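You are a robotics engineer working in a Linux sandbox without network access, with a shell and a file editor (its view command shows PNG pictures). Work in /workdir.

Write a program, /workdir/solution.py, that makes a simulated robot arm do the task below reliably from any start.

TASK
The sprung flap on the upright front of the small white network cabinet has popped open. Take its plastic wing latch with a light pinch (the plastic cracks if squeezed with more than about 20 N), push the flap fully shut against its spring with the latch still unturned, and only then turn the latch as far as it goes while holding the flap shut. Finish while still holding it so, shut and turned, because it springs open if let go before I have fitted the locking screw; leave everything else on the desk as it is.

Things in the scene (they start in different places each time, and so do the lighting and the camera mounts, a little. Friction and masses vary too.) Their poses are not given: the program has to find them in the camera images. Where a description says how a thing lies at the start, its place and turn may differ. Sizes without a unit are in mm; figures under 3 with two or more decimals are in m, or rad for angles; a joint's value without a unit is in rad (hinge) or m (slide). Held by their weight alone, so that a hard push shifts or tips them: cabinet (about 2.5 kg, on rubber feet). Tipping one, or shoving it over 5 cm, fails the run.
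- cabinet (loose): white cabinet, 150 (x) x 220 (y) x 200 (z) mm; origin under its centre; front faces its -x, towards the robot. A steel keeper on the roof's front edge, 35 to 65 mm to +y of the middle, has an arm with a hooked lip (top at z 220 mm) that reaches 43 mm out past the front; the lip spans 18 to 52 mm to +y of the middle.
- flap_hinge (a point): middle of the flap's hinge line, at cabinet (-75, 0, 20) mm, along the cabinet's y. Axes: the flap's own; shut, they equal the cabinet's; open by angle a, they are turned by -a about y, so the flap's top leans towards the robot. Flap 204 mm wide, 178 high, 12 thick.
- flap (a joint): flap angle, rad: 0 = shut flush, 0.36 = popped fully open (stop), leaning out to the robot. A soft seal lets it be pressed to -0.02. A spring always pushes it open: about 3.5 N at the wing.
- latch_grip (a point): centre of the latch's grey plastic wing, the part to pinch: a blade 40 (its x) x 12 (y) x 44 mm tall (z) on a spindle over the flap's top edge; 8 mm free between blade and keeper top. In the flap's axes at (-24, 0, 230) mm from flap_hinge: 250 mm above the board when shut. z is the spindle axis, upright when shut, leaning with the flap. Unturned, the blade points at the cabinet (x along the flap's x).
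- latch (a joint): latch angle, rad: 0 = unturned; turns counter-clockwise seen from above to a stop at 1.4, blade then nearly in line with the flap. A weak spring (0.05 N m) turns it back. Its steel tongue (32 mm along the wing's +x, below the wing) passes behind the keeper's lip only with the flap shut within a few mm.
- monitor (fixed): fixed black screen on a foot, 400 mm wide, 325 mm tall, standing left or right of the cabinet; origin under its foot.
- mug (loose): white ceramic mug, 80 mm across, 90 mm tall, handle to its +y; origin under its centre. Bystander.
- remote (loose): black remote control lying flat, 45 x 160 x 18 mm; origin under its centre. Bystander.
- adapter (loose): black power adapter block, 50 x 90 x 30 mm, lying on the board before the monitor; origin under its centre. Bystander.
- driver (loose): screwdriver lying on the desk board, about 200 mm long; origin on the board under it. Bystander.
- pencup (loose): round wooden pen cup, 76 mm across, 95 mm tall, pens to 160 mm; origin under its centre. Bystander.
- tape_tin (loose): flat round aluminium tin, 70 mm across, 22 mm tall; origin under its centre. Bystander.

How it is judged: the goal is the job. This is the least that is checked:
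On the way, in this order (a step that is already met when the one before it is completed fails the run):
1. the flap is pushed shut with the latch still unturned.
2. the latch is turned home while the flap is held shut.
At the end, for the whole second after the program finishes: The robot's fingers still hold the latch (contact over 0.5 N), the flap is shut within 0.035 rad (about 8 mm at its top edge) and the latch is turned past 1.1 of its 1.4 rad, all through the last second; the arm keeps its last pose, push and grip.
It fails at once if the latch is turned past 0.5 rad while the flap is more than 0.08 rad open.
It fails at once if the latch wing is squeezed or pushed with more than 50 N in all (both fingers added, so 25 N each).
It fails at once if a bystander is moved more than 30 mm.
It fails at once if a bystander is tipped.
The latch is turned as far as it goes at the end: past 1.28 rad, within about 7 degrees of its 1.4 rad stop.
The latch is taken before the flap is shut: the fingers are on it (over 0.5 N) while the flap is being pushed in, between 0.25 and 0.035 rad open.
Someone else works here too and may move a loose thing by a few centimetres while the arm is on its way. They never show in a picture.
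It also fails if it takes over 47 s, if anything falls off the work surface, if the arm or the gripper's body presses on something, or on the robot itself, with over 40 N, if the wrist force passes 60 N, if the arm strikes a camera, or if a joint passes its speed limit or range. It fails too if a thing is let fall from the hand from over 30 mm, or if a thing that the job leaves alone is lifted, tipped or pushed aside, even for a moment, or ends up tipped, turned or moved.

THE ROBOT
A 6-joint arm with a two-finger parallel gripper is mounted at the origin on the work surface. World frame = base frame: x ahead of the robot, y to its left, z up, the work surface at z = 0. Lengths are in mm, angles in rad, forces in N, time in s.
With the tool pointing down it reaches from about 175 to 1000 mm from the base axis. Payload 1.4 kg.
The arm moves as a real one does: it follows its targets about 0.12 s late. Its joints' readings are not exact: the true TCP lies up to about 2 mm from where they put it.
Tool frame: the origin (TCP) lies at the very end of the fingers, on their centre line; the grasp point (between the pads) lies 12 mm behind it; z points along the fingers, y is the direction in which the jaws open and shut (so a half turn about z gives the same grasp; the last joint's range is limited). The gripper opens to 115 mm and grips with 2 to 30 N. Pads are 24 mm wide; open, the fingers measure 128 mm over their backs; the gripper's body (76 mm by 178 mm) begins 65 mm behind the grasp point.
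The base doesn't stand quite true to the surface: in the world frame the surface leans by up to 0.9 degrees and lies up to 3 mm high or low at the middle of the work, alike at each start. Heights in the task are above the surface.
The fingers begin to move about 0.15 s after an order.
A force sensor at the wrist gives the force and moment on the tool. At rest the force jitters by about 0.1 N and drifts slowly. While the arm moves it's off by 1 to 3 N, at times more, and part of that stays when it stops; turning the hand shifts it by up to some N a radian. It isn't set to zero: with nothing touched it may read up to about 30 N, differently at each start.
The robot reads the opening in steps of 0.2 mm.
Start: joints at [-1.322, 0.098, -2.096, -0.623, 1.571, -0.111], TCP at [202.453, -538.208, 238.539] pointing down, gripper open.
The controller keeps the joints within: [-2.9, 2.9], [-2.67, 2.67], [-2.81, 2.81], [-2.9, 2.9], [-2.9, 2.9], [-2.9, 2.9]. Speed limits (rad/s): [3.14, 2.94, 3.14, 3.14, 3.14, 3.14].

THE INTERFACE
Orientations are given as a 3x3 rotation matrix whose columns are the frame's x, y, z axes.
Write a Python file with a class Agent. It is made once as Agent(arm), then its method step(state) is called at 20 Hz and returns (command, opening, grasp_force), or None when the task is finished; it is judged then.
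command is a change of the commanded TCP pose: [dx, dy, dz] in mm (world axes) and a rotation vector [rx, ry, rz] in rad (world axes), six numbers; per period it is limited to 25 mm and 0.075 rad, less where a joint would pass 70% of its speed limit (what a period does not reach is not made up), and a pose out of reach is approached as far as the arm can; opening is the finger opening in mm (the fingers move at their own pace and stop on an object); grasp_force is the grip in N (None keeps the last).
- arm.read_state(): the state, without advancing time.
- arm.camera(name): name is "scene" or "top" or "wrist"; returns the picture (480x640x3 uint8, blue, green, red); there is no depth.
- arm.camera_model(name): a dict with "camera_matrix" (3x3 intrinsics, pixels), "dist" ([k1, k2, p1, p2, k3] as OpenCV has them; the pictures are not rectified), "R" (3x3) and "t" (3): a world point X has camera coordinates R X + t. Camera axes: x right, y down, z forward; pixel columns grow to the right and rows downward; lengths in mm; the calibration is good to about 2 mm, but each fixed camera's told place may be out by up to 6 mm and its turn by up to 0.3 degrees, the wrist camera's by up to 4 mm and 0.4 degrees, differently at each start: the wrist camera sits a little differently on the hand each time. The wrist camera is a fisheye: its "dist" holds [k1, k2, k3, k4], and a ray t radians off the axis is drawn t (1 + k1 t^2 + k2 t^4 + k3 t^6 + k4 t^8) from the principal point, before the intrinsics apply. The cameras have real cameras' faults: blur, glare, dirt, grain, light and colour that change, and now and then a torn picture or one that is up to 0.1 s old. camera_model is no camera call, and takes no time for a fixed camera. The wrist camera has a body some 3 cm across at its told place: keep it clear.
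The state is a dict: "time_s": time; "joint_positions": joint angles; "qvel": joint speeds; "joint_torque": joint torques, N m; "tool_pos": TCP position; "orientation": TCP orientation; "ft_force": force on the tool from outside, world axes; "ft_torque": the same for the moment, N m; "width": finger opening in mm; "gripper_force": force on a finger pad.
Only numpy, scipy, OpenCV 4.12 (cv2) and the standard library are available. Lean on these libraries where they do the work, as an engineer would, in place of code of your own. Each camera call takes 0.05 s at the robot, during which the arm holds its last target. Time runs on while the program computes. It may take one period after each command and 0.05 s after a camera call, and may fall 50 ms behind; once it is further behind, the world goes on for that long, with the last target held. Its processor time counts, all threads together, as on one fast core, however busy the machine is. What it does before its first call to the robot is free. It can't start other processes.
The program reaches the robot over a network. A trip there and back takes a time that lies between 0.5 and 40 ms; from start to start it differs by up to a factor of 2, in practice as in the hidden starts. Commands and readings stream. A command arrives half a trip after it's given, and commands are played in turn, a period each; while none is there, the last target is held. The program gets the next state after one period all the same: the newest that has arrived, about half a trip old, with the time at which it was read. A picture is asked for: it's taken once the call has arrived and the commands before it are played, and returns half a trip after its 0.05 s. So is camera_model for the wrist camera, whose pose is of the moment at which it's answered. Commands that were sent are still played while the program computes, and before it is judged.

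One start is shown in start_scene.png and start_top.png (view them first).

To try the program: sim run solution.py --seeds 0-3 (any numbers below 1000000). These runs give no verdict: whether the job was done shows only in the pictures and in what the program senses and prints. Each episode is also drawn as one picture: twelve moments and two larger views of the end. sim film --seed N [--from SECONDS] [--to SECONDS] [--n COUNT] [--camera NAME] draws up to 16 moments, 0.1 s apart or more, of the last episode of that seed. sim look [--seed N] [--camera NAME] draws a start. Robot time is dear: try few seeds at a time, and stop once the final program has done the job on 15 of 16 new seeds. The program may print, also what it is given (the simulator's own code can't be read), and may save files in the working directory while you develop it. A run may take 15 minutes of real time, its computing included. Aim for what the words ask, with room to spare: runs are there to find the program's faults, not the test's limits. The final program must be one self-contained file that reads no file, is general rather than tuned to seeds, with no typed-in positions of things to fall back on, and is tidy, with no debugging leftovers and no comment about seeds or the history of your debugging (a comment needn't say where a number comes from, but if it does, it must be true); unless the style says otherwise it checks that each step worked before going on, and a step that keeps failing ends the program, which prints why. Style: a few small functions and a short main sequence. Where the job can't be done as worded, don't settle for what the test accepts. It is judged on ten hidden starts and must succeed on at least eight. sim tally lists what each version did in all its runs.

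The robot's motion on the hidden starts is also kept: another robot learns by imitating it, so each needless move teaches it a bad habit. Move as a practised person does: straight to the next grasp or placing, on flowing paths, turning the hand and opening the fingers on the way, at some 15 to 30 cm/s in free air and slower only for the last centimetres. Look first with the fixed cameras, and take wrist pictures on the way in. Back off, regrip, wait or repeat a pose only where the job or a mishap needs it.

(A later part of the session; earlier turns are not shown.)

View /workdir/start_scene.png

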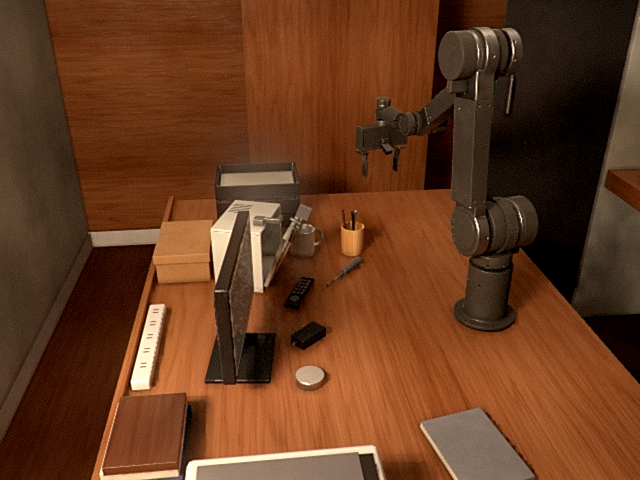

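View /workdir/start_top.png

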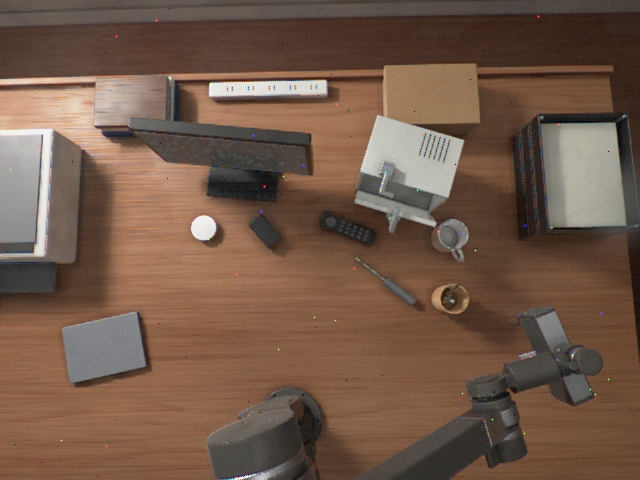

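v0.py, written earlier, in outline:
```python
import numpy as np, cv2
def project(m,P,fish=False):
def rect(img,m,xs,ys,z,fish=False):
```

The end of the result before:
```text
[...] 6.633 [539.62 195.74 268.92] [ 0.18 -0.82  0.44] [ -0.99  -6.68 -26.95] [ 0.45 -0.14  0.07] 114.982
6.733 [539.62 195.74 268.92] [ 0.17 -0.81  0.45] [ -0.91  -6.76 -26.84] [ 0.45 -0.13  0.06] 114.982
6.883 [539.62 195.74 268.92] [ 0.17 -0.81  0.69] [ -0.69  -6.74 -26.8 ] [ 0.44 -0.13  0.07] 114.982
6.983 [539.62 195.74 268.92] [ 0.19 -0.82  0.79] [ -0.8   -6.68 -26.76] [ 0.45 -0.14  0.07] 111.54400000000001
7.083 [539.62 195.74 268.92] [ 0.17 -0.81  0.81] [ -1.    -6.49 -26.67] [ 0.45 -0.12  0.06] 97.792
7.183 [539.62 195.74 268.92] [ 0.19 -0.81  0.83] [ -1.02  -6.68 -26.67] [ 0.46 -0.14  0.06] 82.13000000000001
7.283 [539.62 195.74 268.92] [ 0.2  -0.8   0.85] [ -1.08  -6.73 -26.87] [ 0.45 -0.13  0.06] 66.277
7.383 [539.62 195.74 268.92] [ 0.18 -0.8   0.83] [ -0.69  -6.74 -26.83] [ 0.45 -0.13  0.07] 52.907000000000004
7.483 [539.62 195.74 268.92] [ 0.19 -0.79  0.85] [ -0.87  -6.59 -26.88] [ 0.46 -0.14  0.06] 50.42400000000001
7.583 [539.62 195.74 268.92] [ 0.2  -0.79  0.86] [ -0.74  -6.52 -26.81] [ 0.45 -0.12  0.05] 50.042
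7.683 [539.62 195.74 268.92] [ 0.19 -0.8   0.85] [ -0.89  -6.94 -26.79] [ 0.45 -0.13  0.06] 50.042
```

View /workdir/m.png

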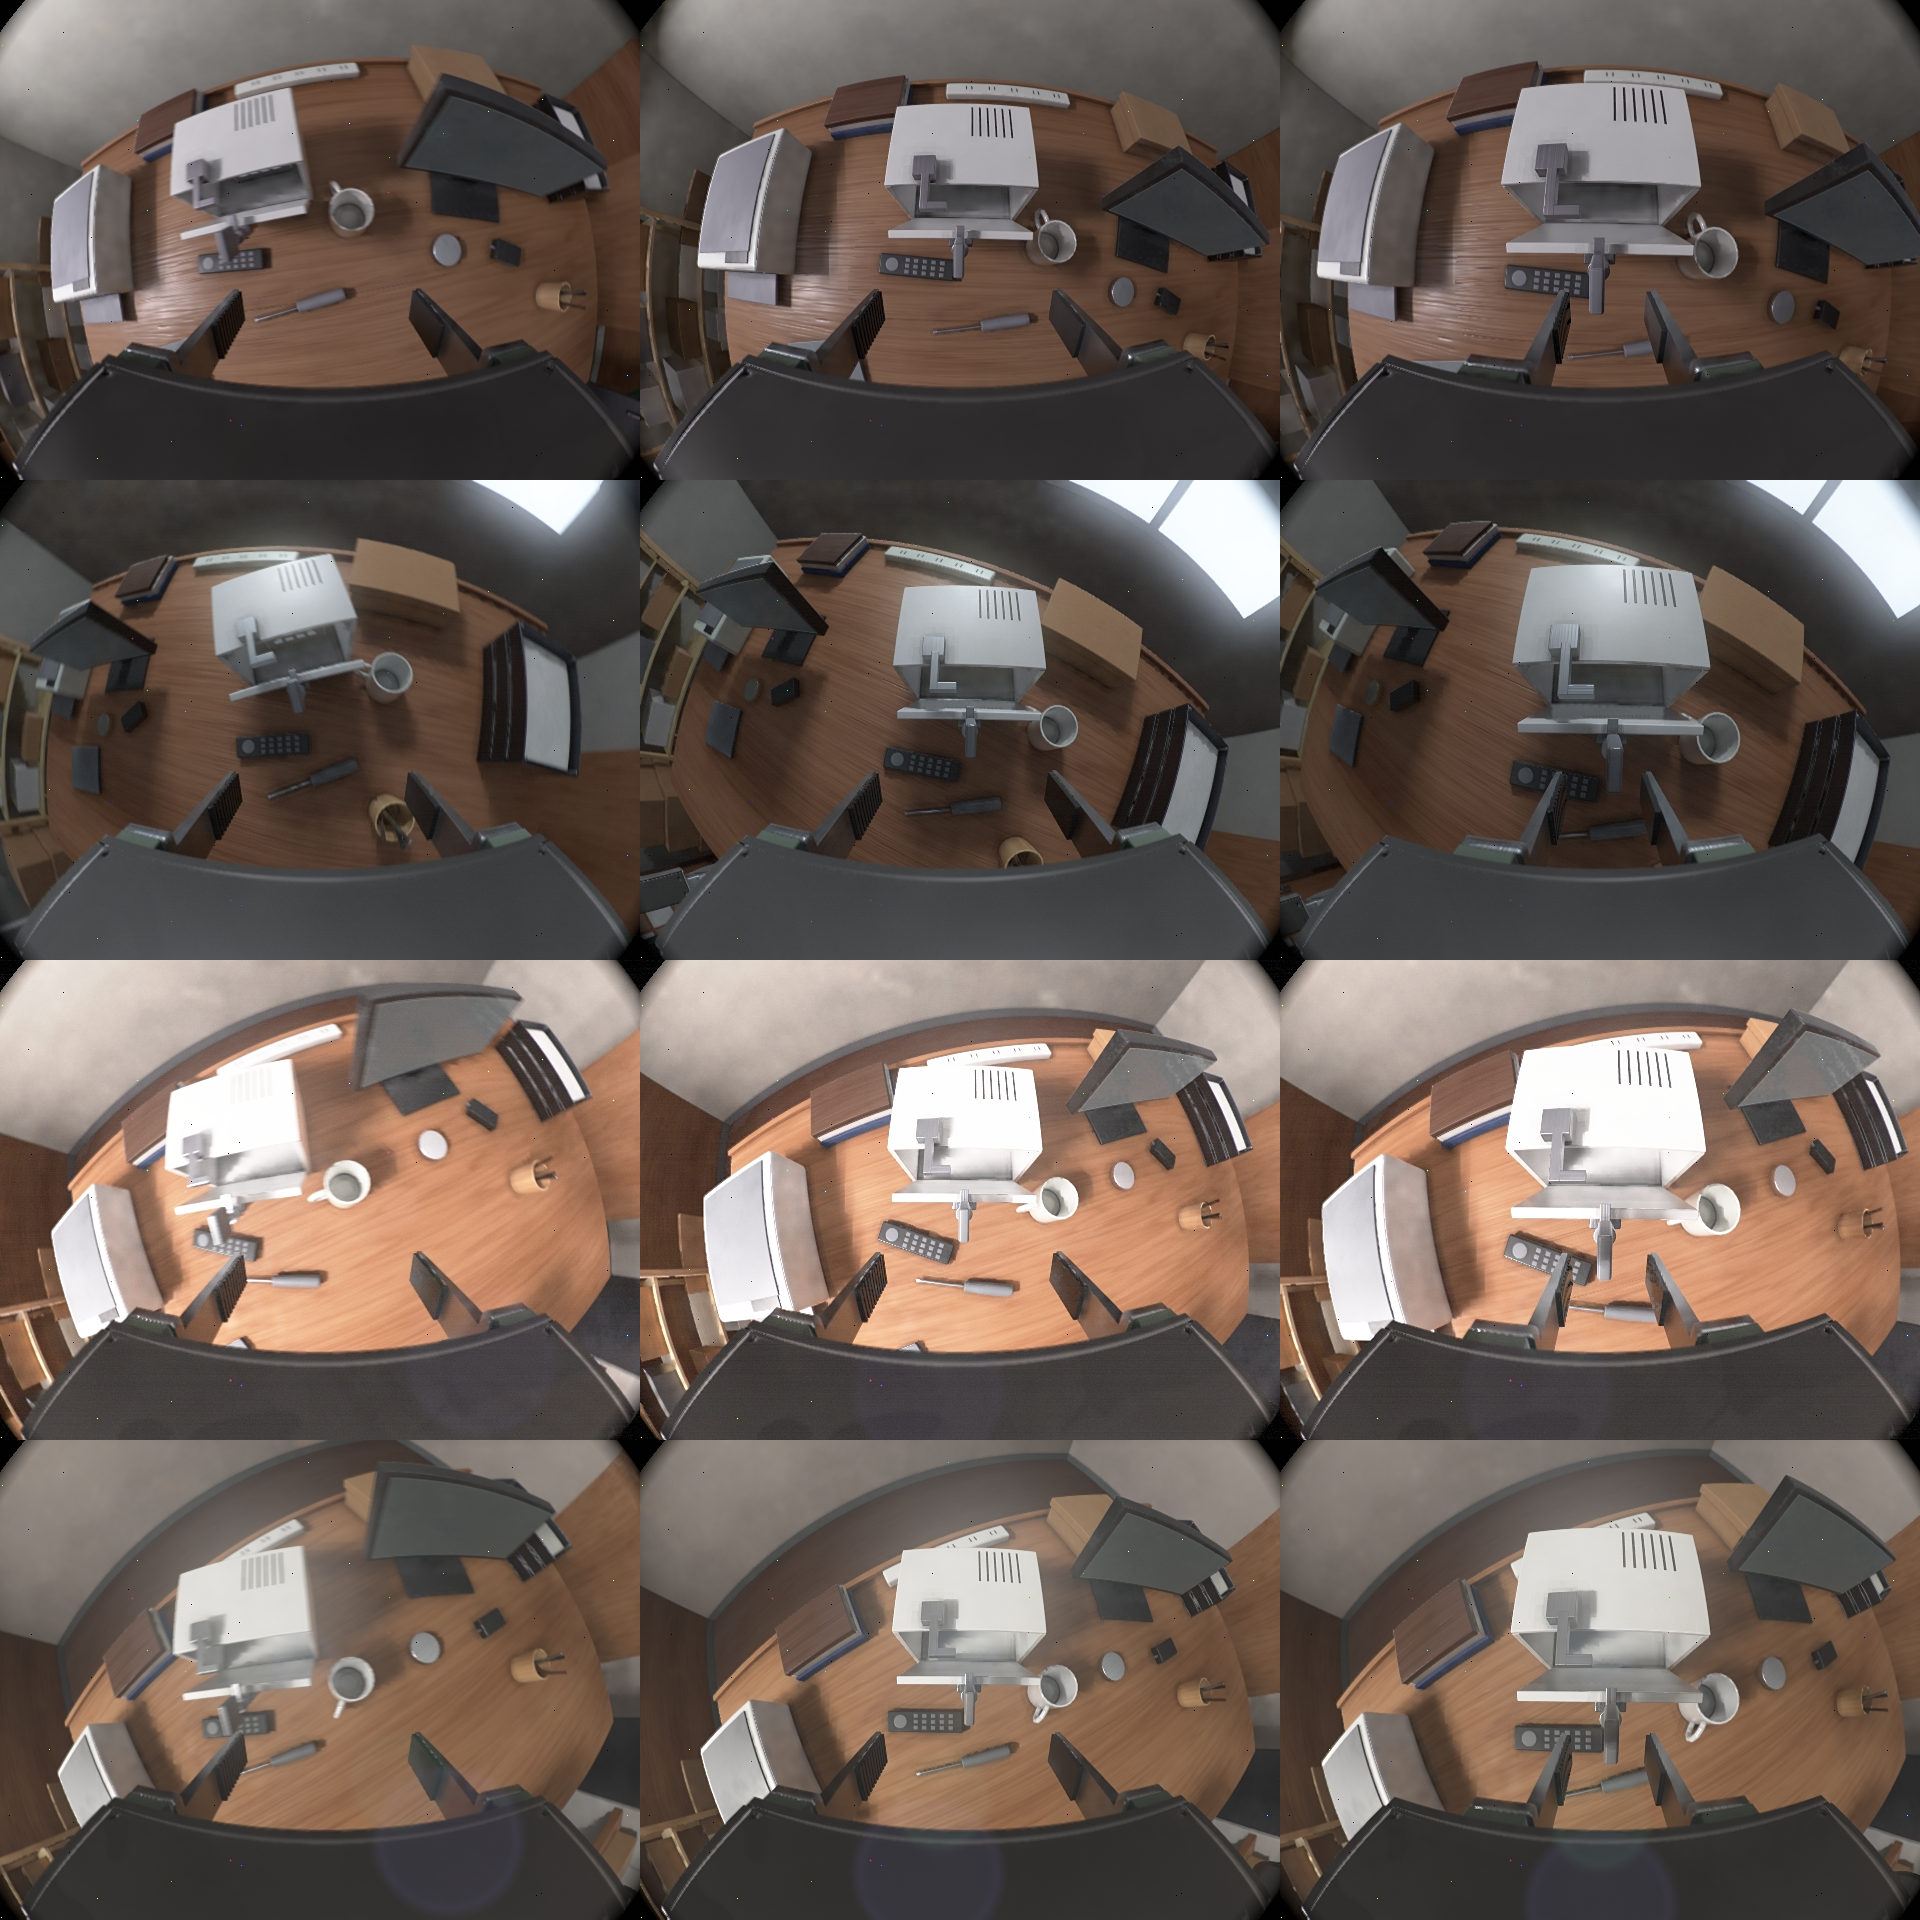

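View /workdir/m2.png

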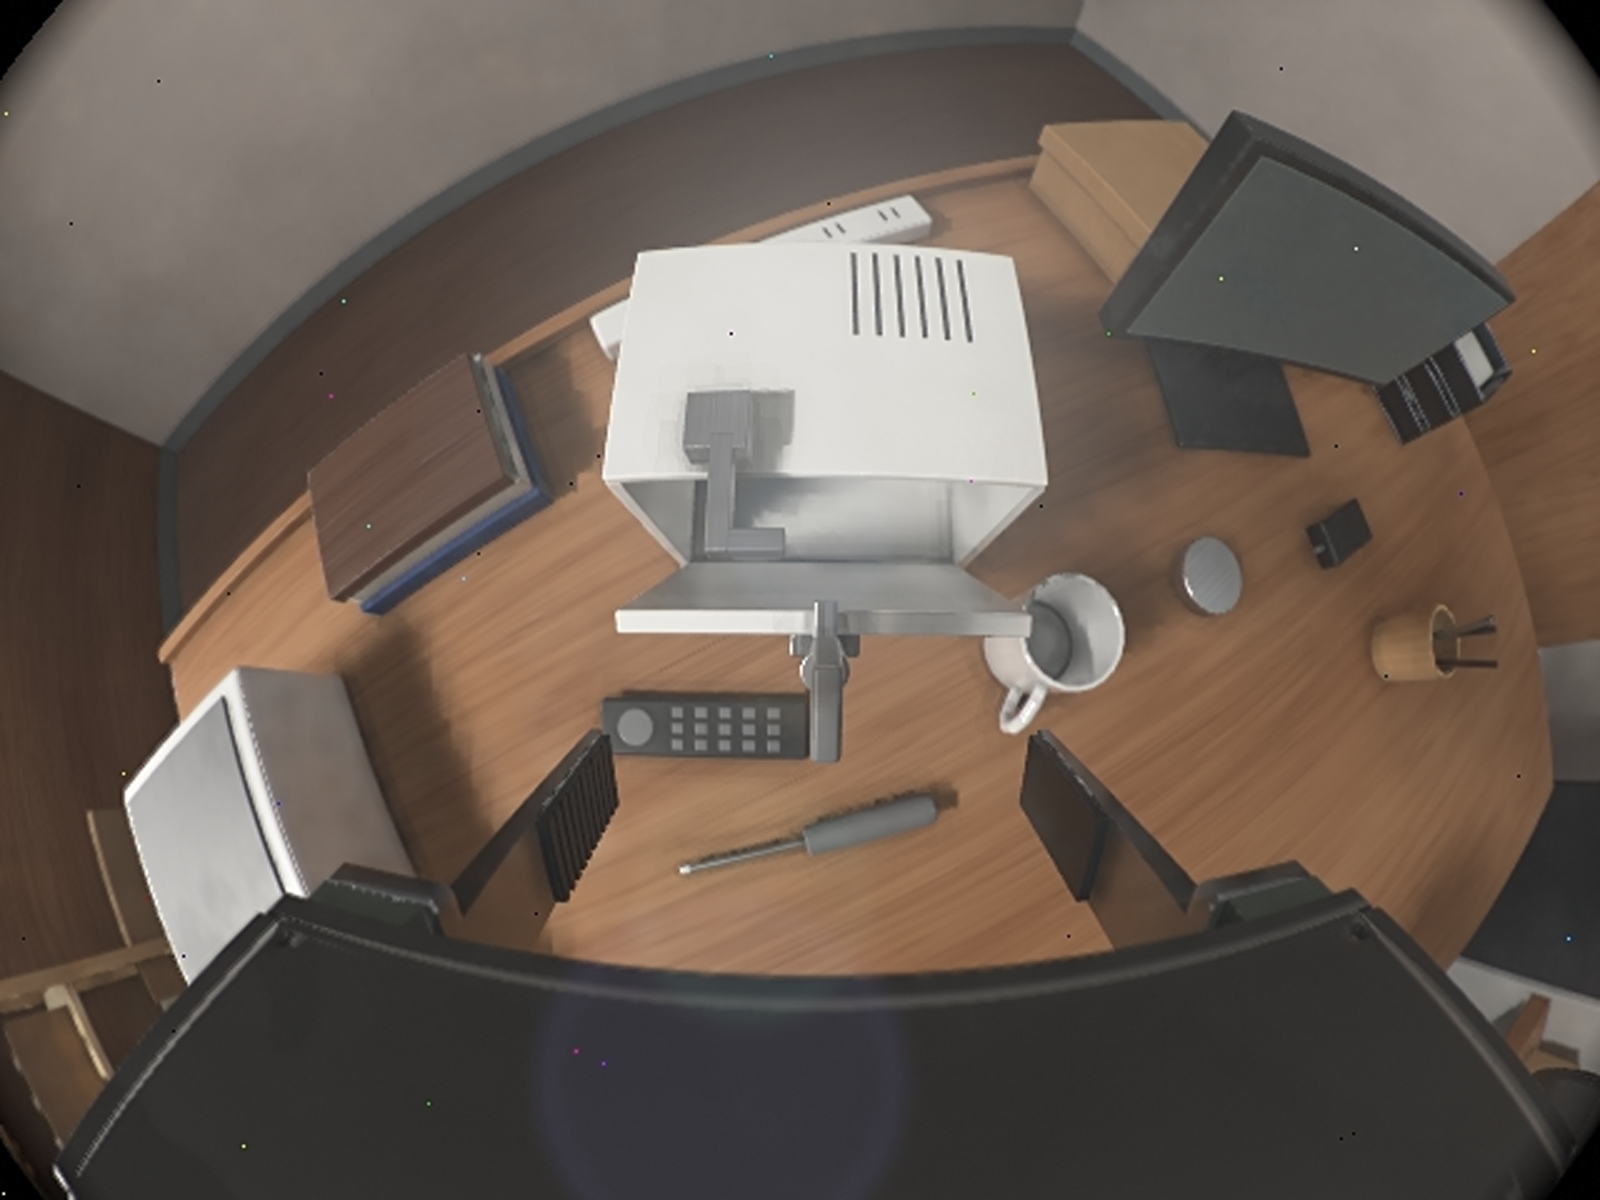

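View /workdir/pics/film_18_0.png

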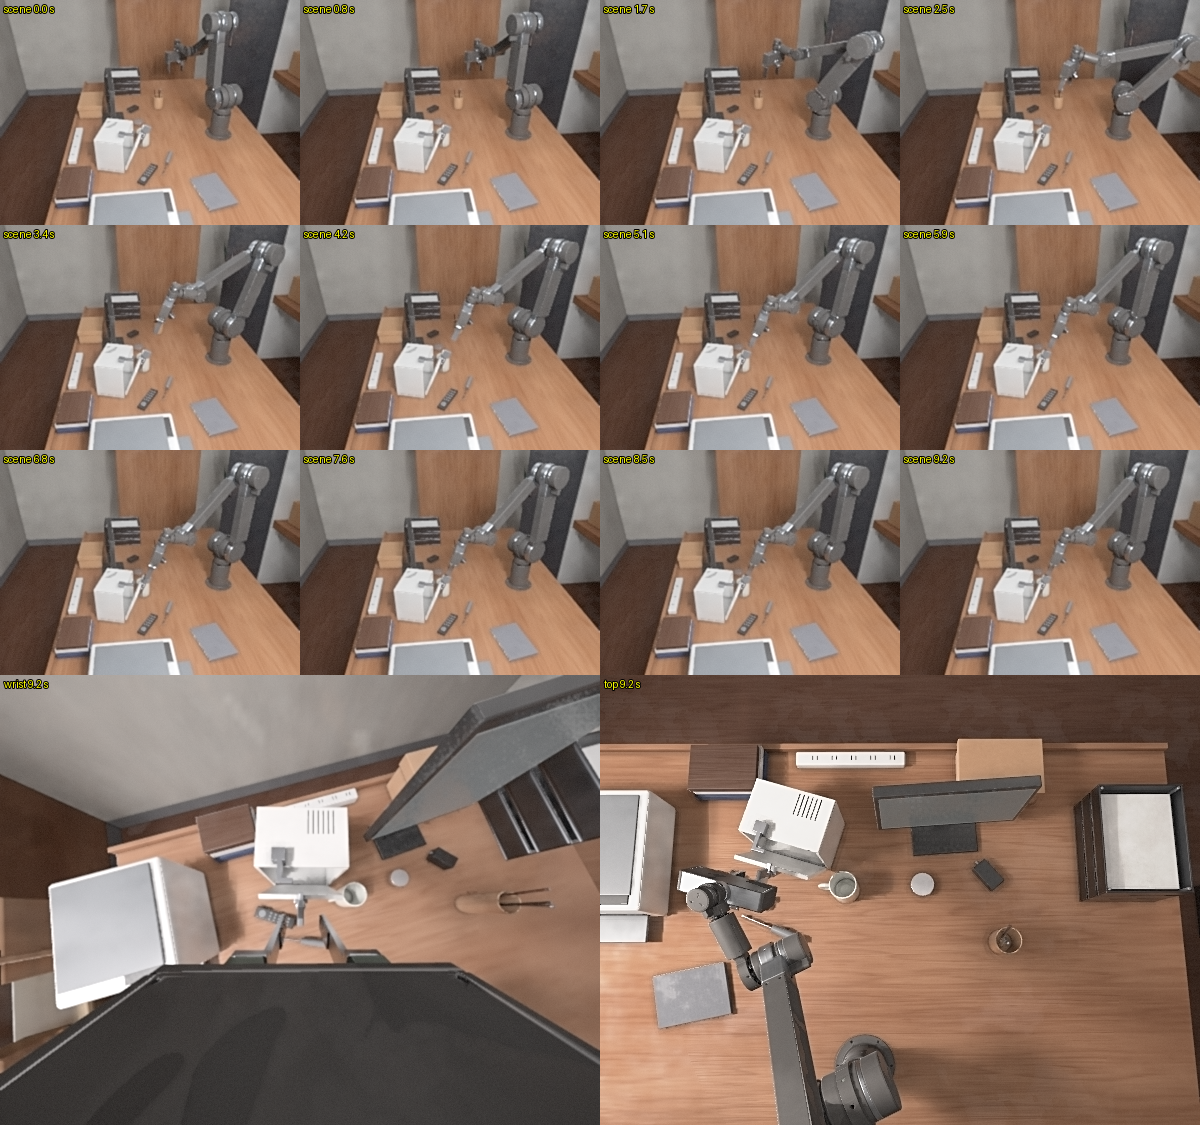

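```bash
cd /workdir; cat > ov.py <<'E'
from v0 import *
import pickle,glob
from scipy.spatial.transform import Rotation as Rot
np.set_printoptions(precision=2,suppress=True,linewidth=200)
def box(x0,x1,y0,y1,z): return [((x0,y0,z),(x0,y1,z)),((x1,y0,z),(x1,y1,z)),((x0,y0,z),(x1,y0,z)),((x0,y1,z),(x1,y1,z))]
S=4;out=[]
for f in sorted(glob.glob('data/h*'))[::3]:
    d=pickle.load(open(f,'rb'));im,m,a,b,_=d['pics'][7];c=d['p']
    Rc=Rot.from_euler('z',c[2]).as_matrix();Rf=Rc@Rot.from_euler('y',-.36).as_matrix();o=np.r_[c[:2],0]
    big=cv2.resize(((im/255.)**.7*255).astype('u1'),None,fx=S,fy=S,interpolation=cv2.INTER_CUBIC)
    def dr(segs,R,t,col):
        for p,q in segs:
            P=np.linspace(p,q,20)@R.T+t
            for u in project(m,P,True): cv2.circle(big,tuple(np.int32((u+.5)*S-.5)),1,col,-1)
    dr(box(-75,75,-110,110,200)+box(-118,-110,18,52,220),Rc,o,(0,0,255))
    dr(box(-12,0,-102,102,178)+box(-44,-4,-6,6,252),Rf,o+Rc@[-75,0,20],(0,255,0))
    w=b['width']/2
    dr(box(-38,38,-89,89,-77)+[((x,s*w,0),(x,s*w,-40)) for x in(-12,12) for s in (-1,1)]+[((-12,s*w,z),(12,s*w,z)) for z in(0,-40) for s in (-1,1)],b['orientation'],b['tool_pos'],(255,255,0))
    cv2.imwrite('m%d.png'%len(out),big[50*S:420*S,80*S:570*S]);out.append(1)
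E
python3 ov.py
```

View /workdir/m0.png

View /workdir/m1.png

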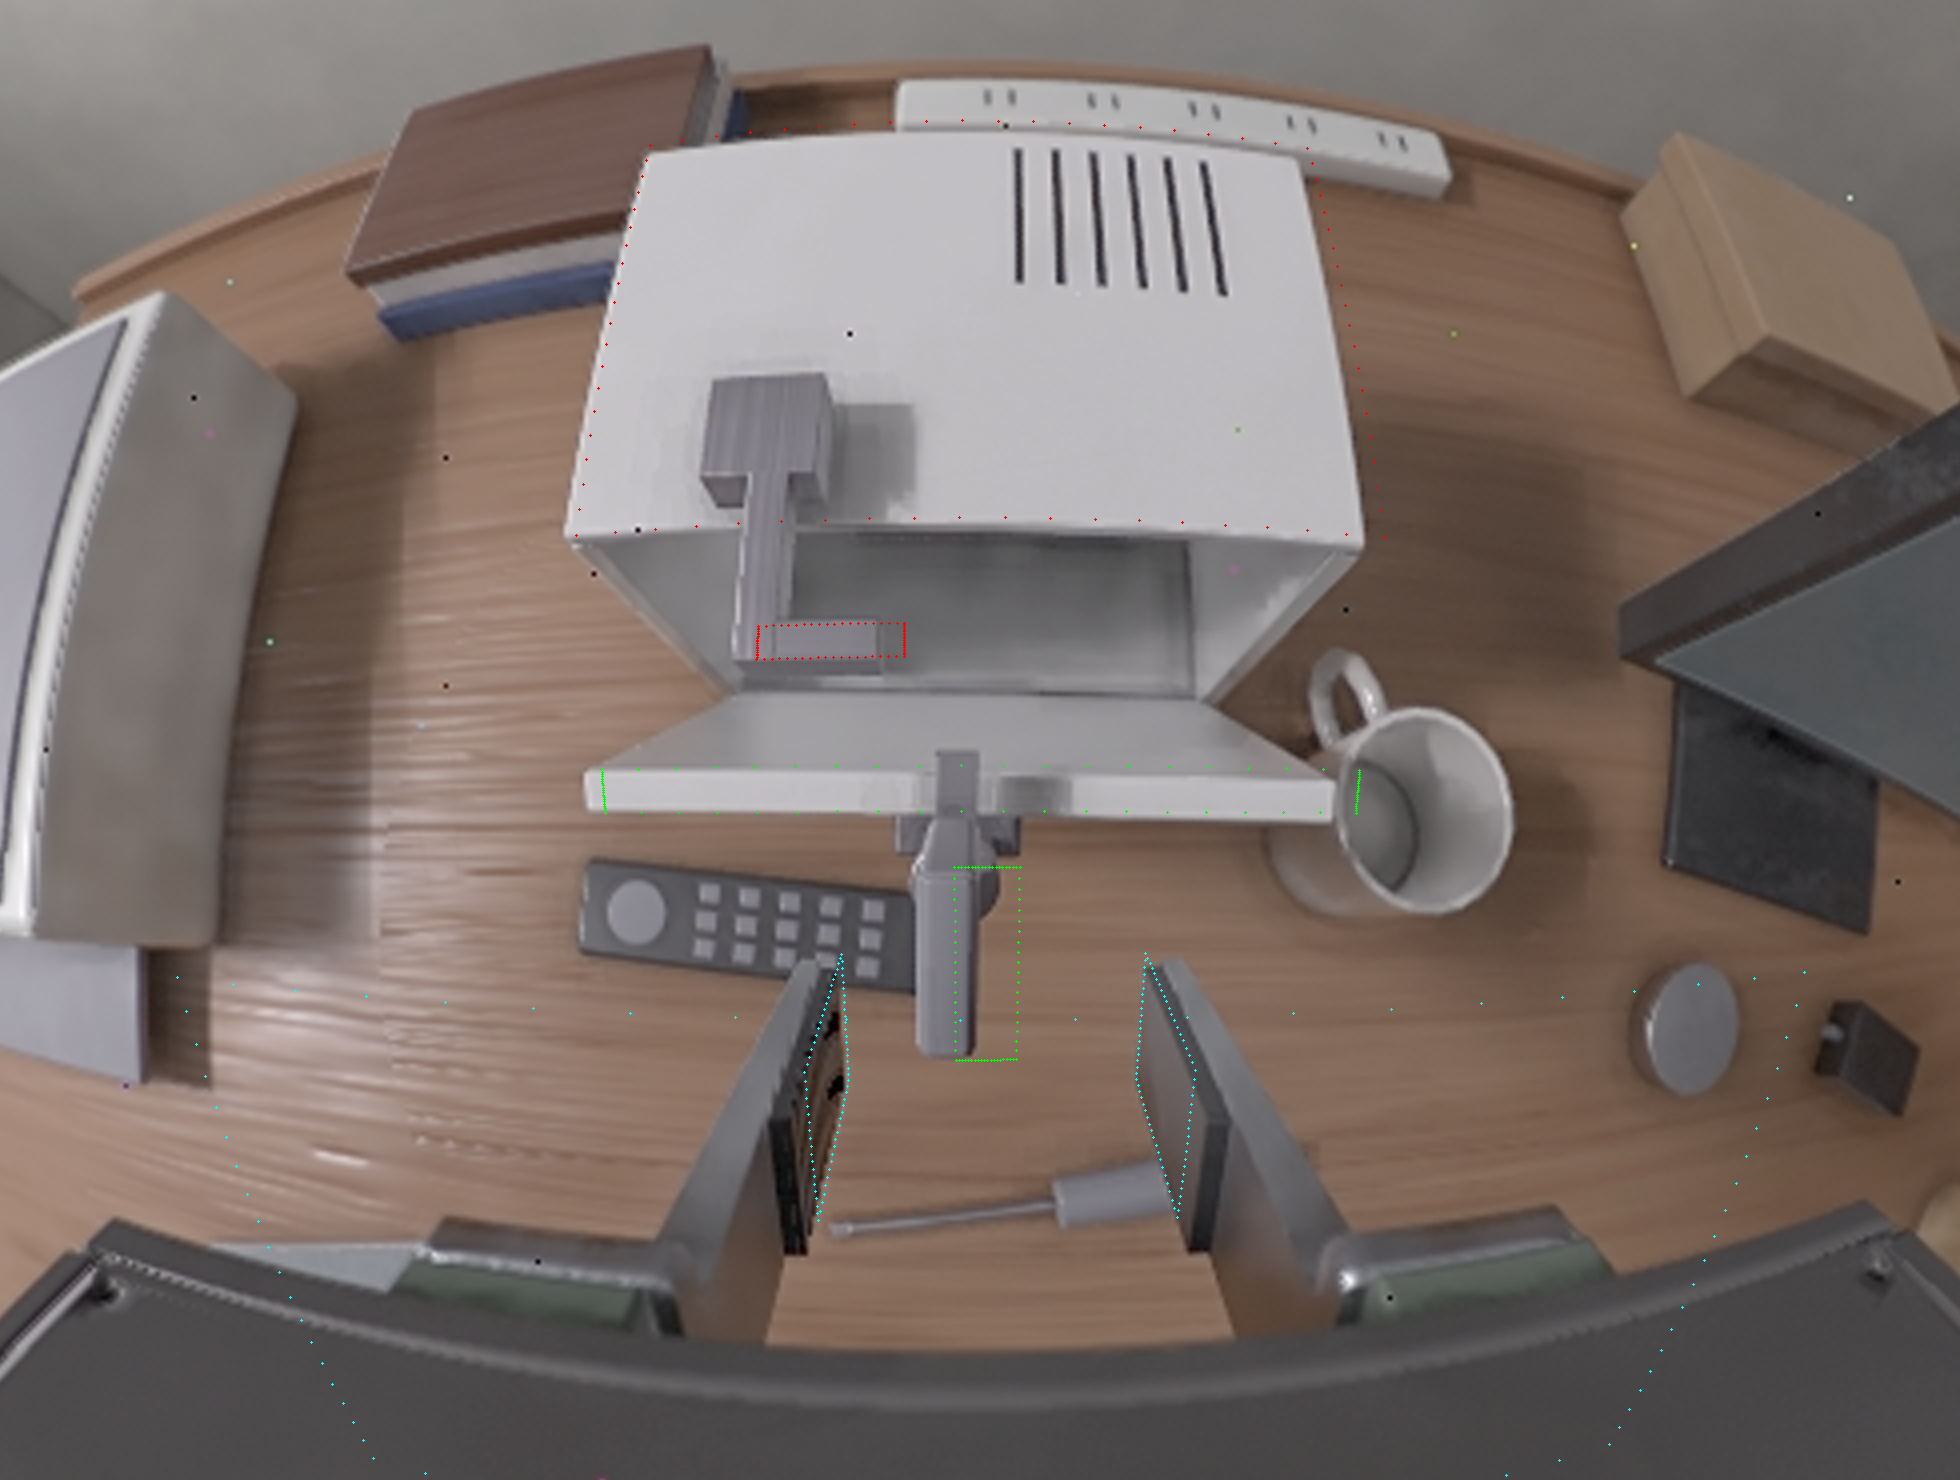

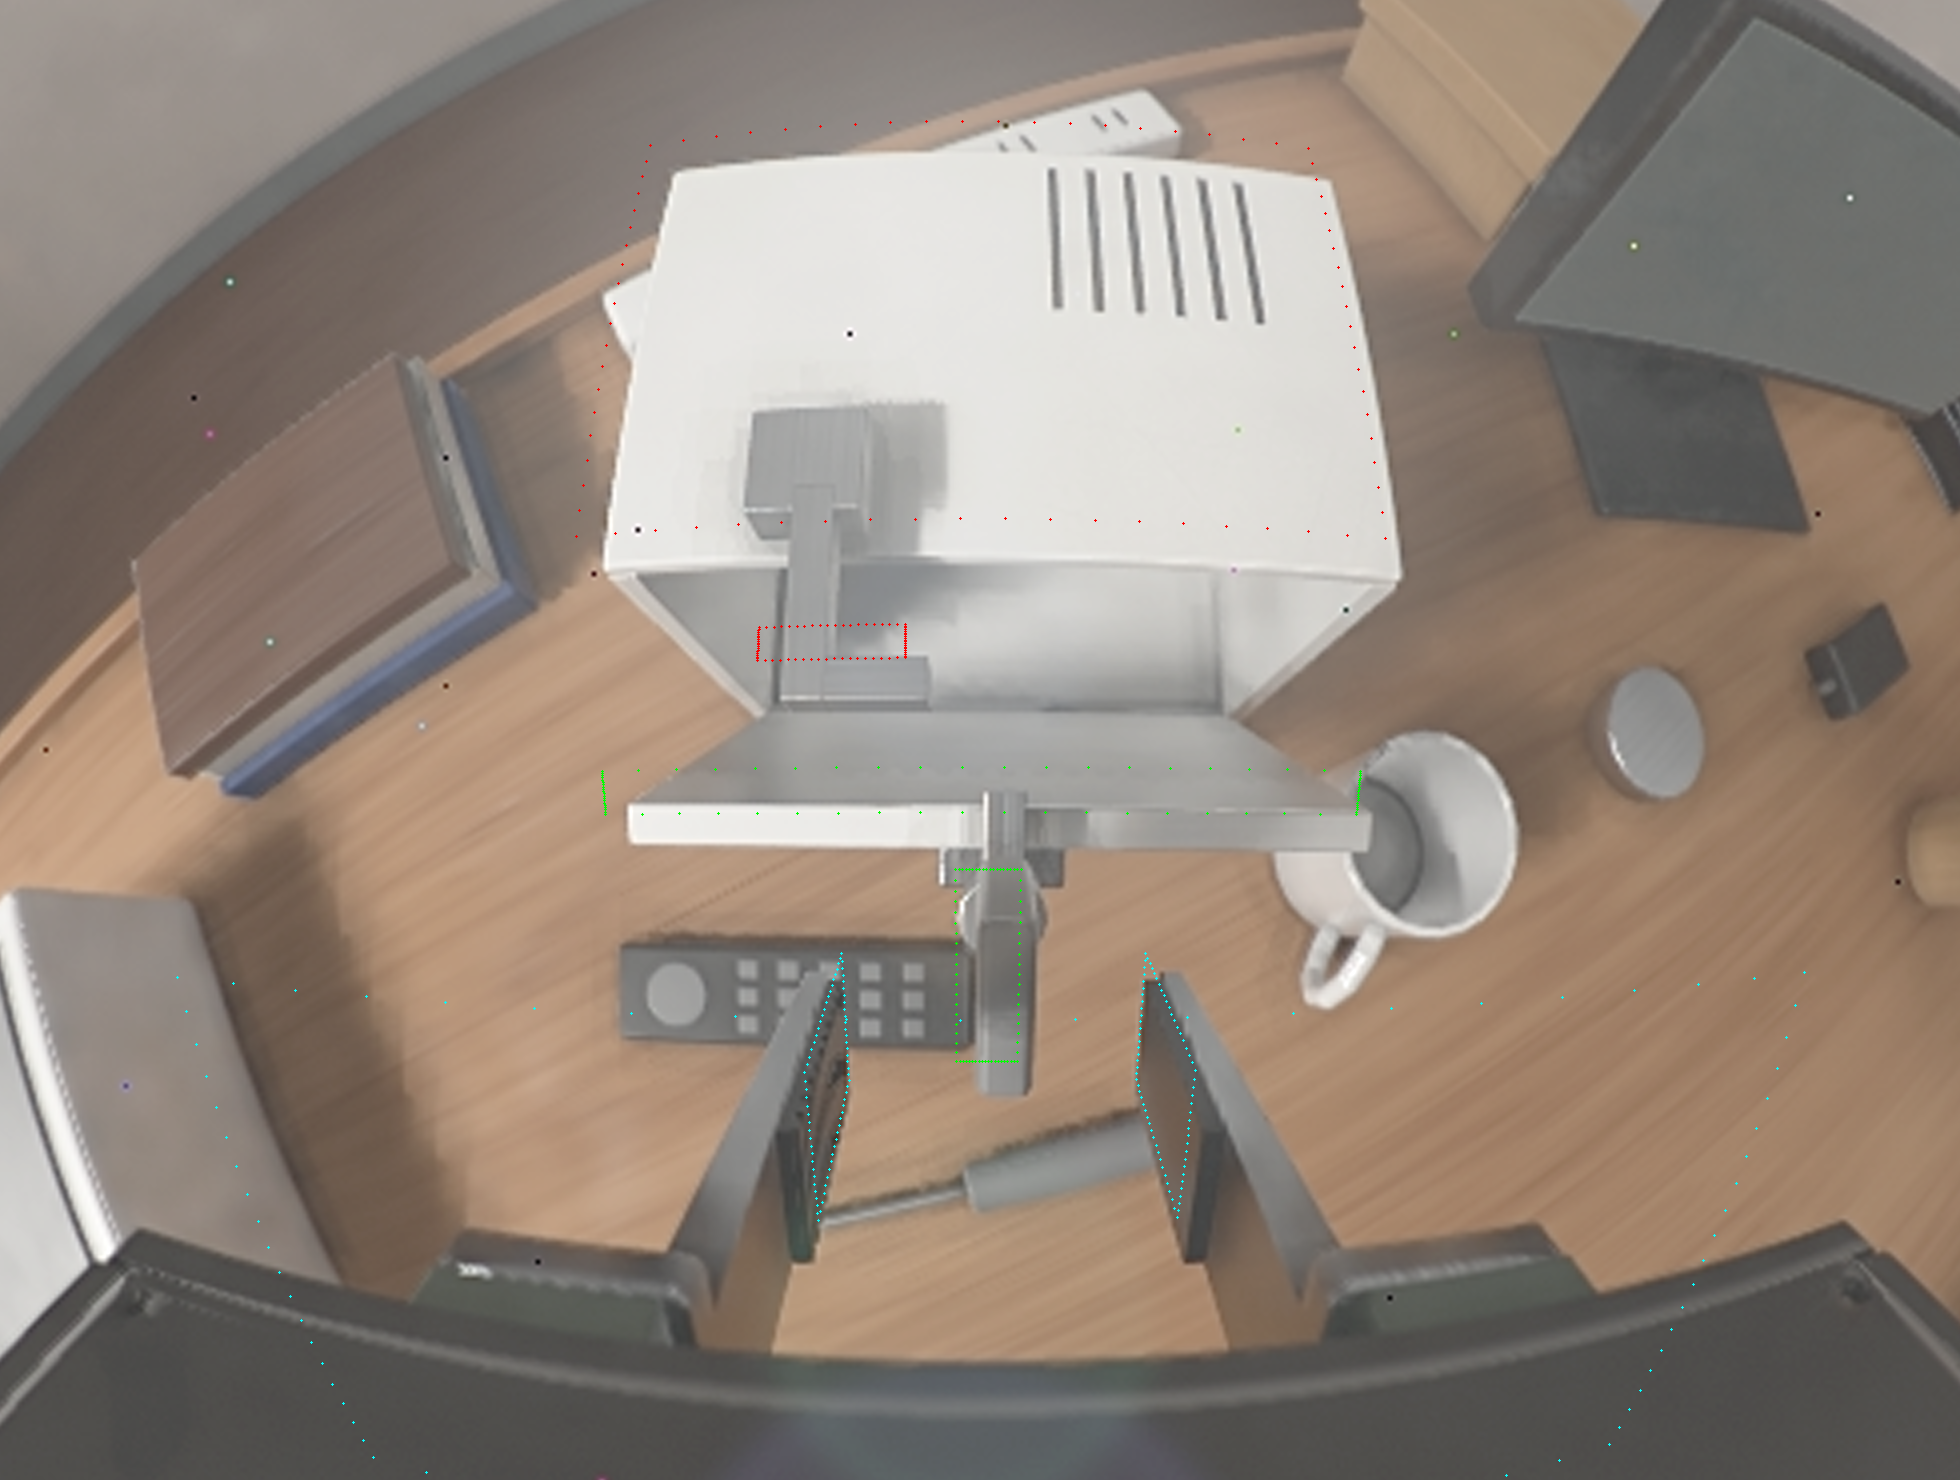

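```bash
cd /workdir; cat > hand0.py <<'E'
from v0 import *
import pickle,glob
np.set_printoptions(precision=2,suppress=True,linewidth=200)
D=[pickle.load(open(f,'rb')) for f in sorted(glob.glob('data/g*'))]
G=[np.log(cv2.GaussianBlur(d['wrist'][0].astype('f4').mean(2),(0,0),.7)+8) for d in D]
def mag(g): return np.minimum(np.hypot(cv2.Sobel(g,5,1,0),cv2.Sobel(g,5,0,1)),1)
out=[]
for (x0,x1) in ((190,255),(395,460)):
    y0,y1=280,372
    T=mag(G[3])[y0:y1,x0:x1];acc=0;sh=[]
    for it in range(2):
        acc=0;sh=[];am=0
        for g,d in zip(G,D):
            S=cv2.matchTemplate(cv2.resize(mag(g)[y0-10:y1+10,x0-10:x1+10],None,fx=4,fy=4),cv2.resize(T,None,fx=4,fy=4),cv2.TM_CCOEFF_NORMED)
            s=np.array(cv2.minMaxLoc(S)[3])/4-10;sh.append(s)
        sh=np.array(sh);sh-=sh.mean(0)
        for g,d,s in zip(G,D,sh):
            M=np.float32([[1,0,-s[0]],[0,1,-s[1]]])
            acc=acc+cv2.warpAffine(d['wrist'][0].astype('f4'),M,(640,480))/len(G);am=am+cv2.warpAffine(mag(g),M,(640,480))/len(G)
        T=am[y0:y1,x0:x1]
    print(sh.T)
    X0=x0-25 if x0<300 else x0
    o=cv2.resize(np.uint8((acc[280:400,X0:X0+90]/200).clip(0,1)**.7*255),None,fx=10,fy=10,interpolation=cv2.INTER_CUBIC);out.append(o)
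cv2.imwrite('m.png',np.hstack(out))
E
python3 hand0.py
```

View /workdir/m.png

```text
[[-4.04 -2.29 -2.04  3.21  2.21  1.71  1.46 -1.04  1.71  1.71  0.21 -2.29 -2.54  1.96]
 [ 1.71  0.71 -1.54  2.46  0.46  3.71 -4.79 -0.04  2.96 -7.04  1.46 -0.54  0.46 -0.04]]
[[-4.02 -5.27  0.98 -0.02  3.73  1.73 -1.52  0.98 -0.27  0.98  2.98 -1.02 -2.02  2.73]
 [ 1.98  1.23 -1.27  2.73  0.23  2.23 -4.77 -0.52  3.23 -6.27  0.48 -0.27  1.48 -0.52]]
```

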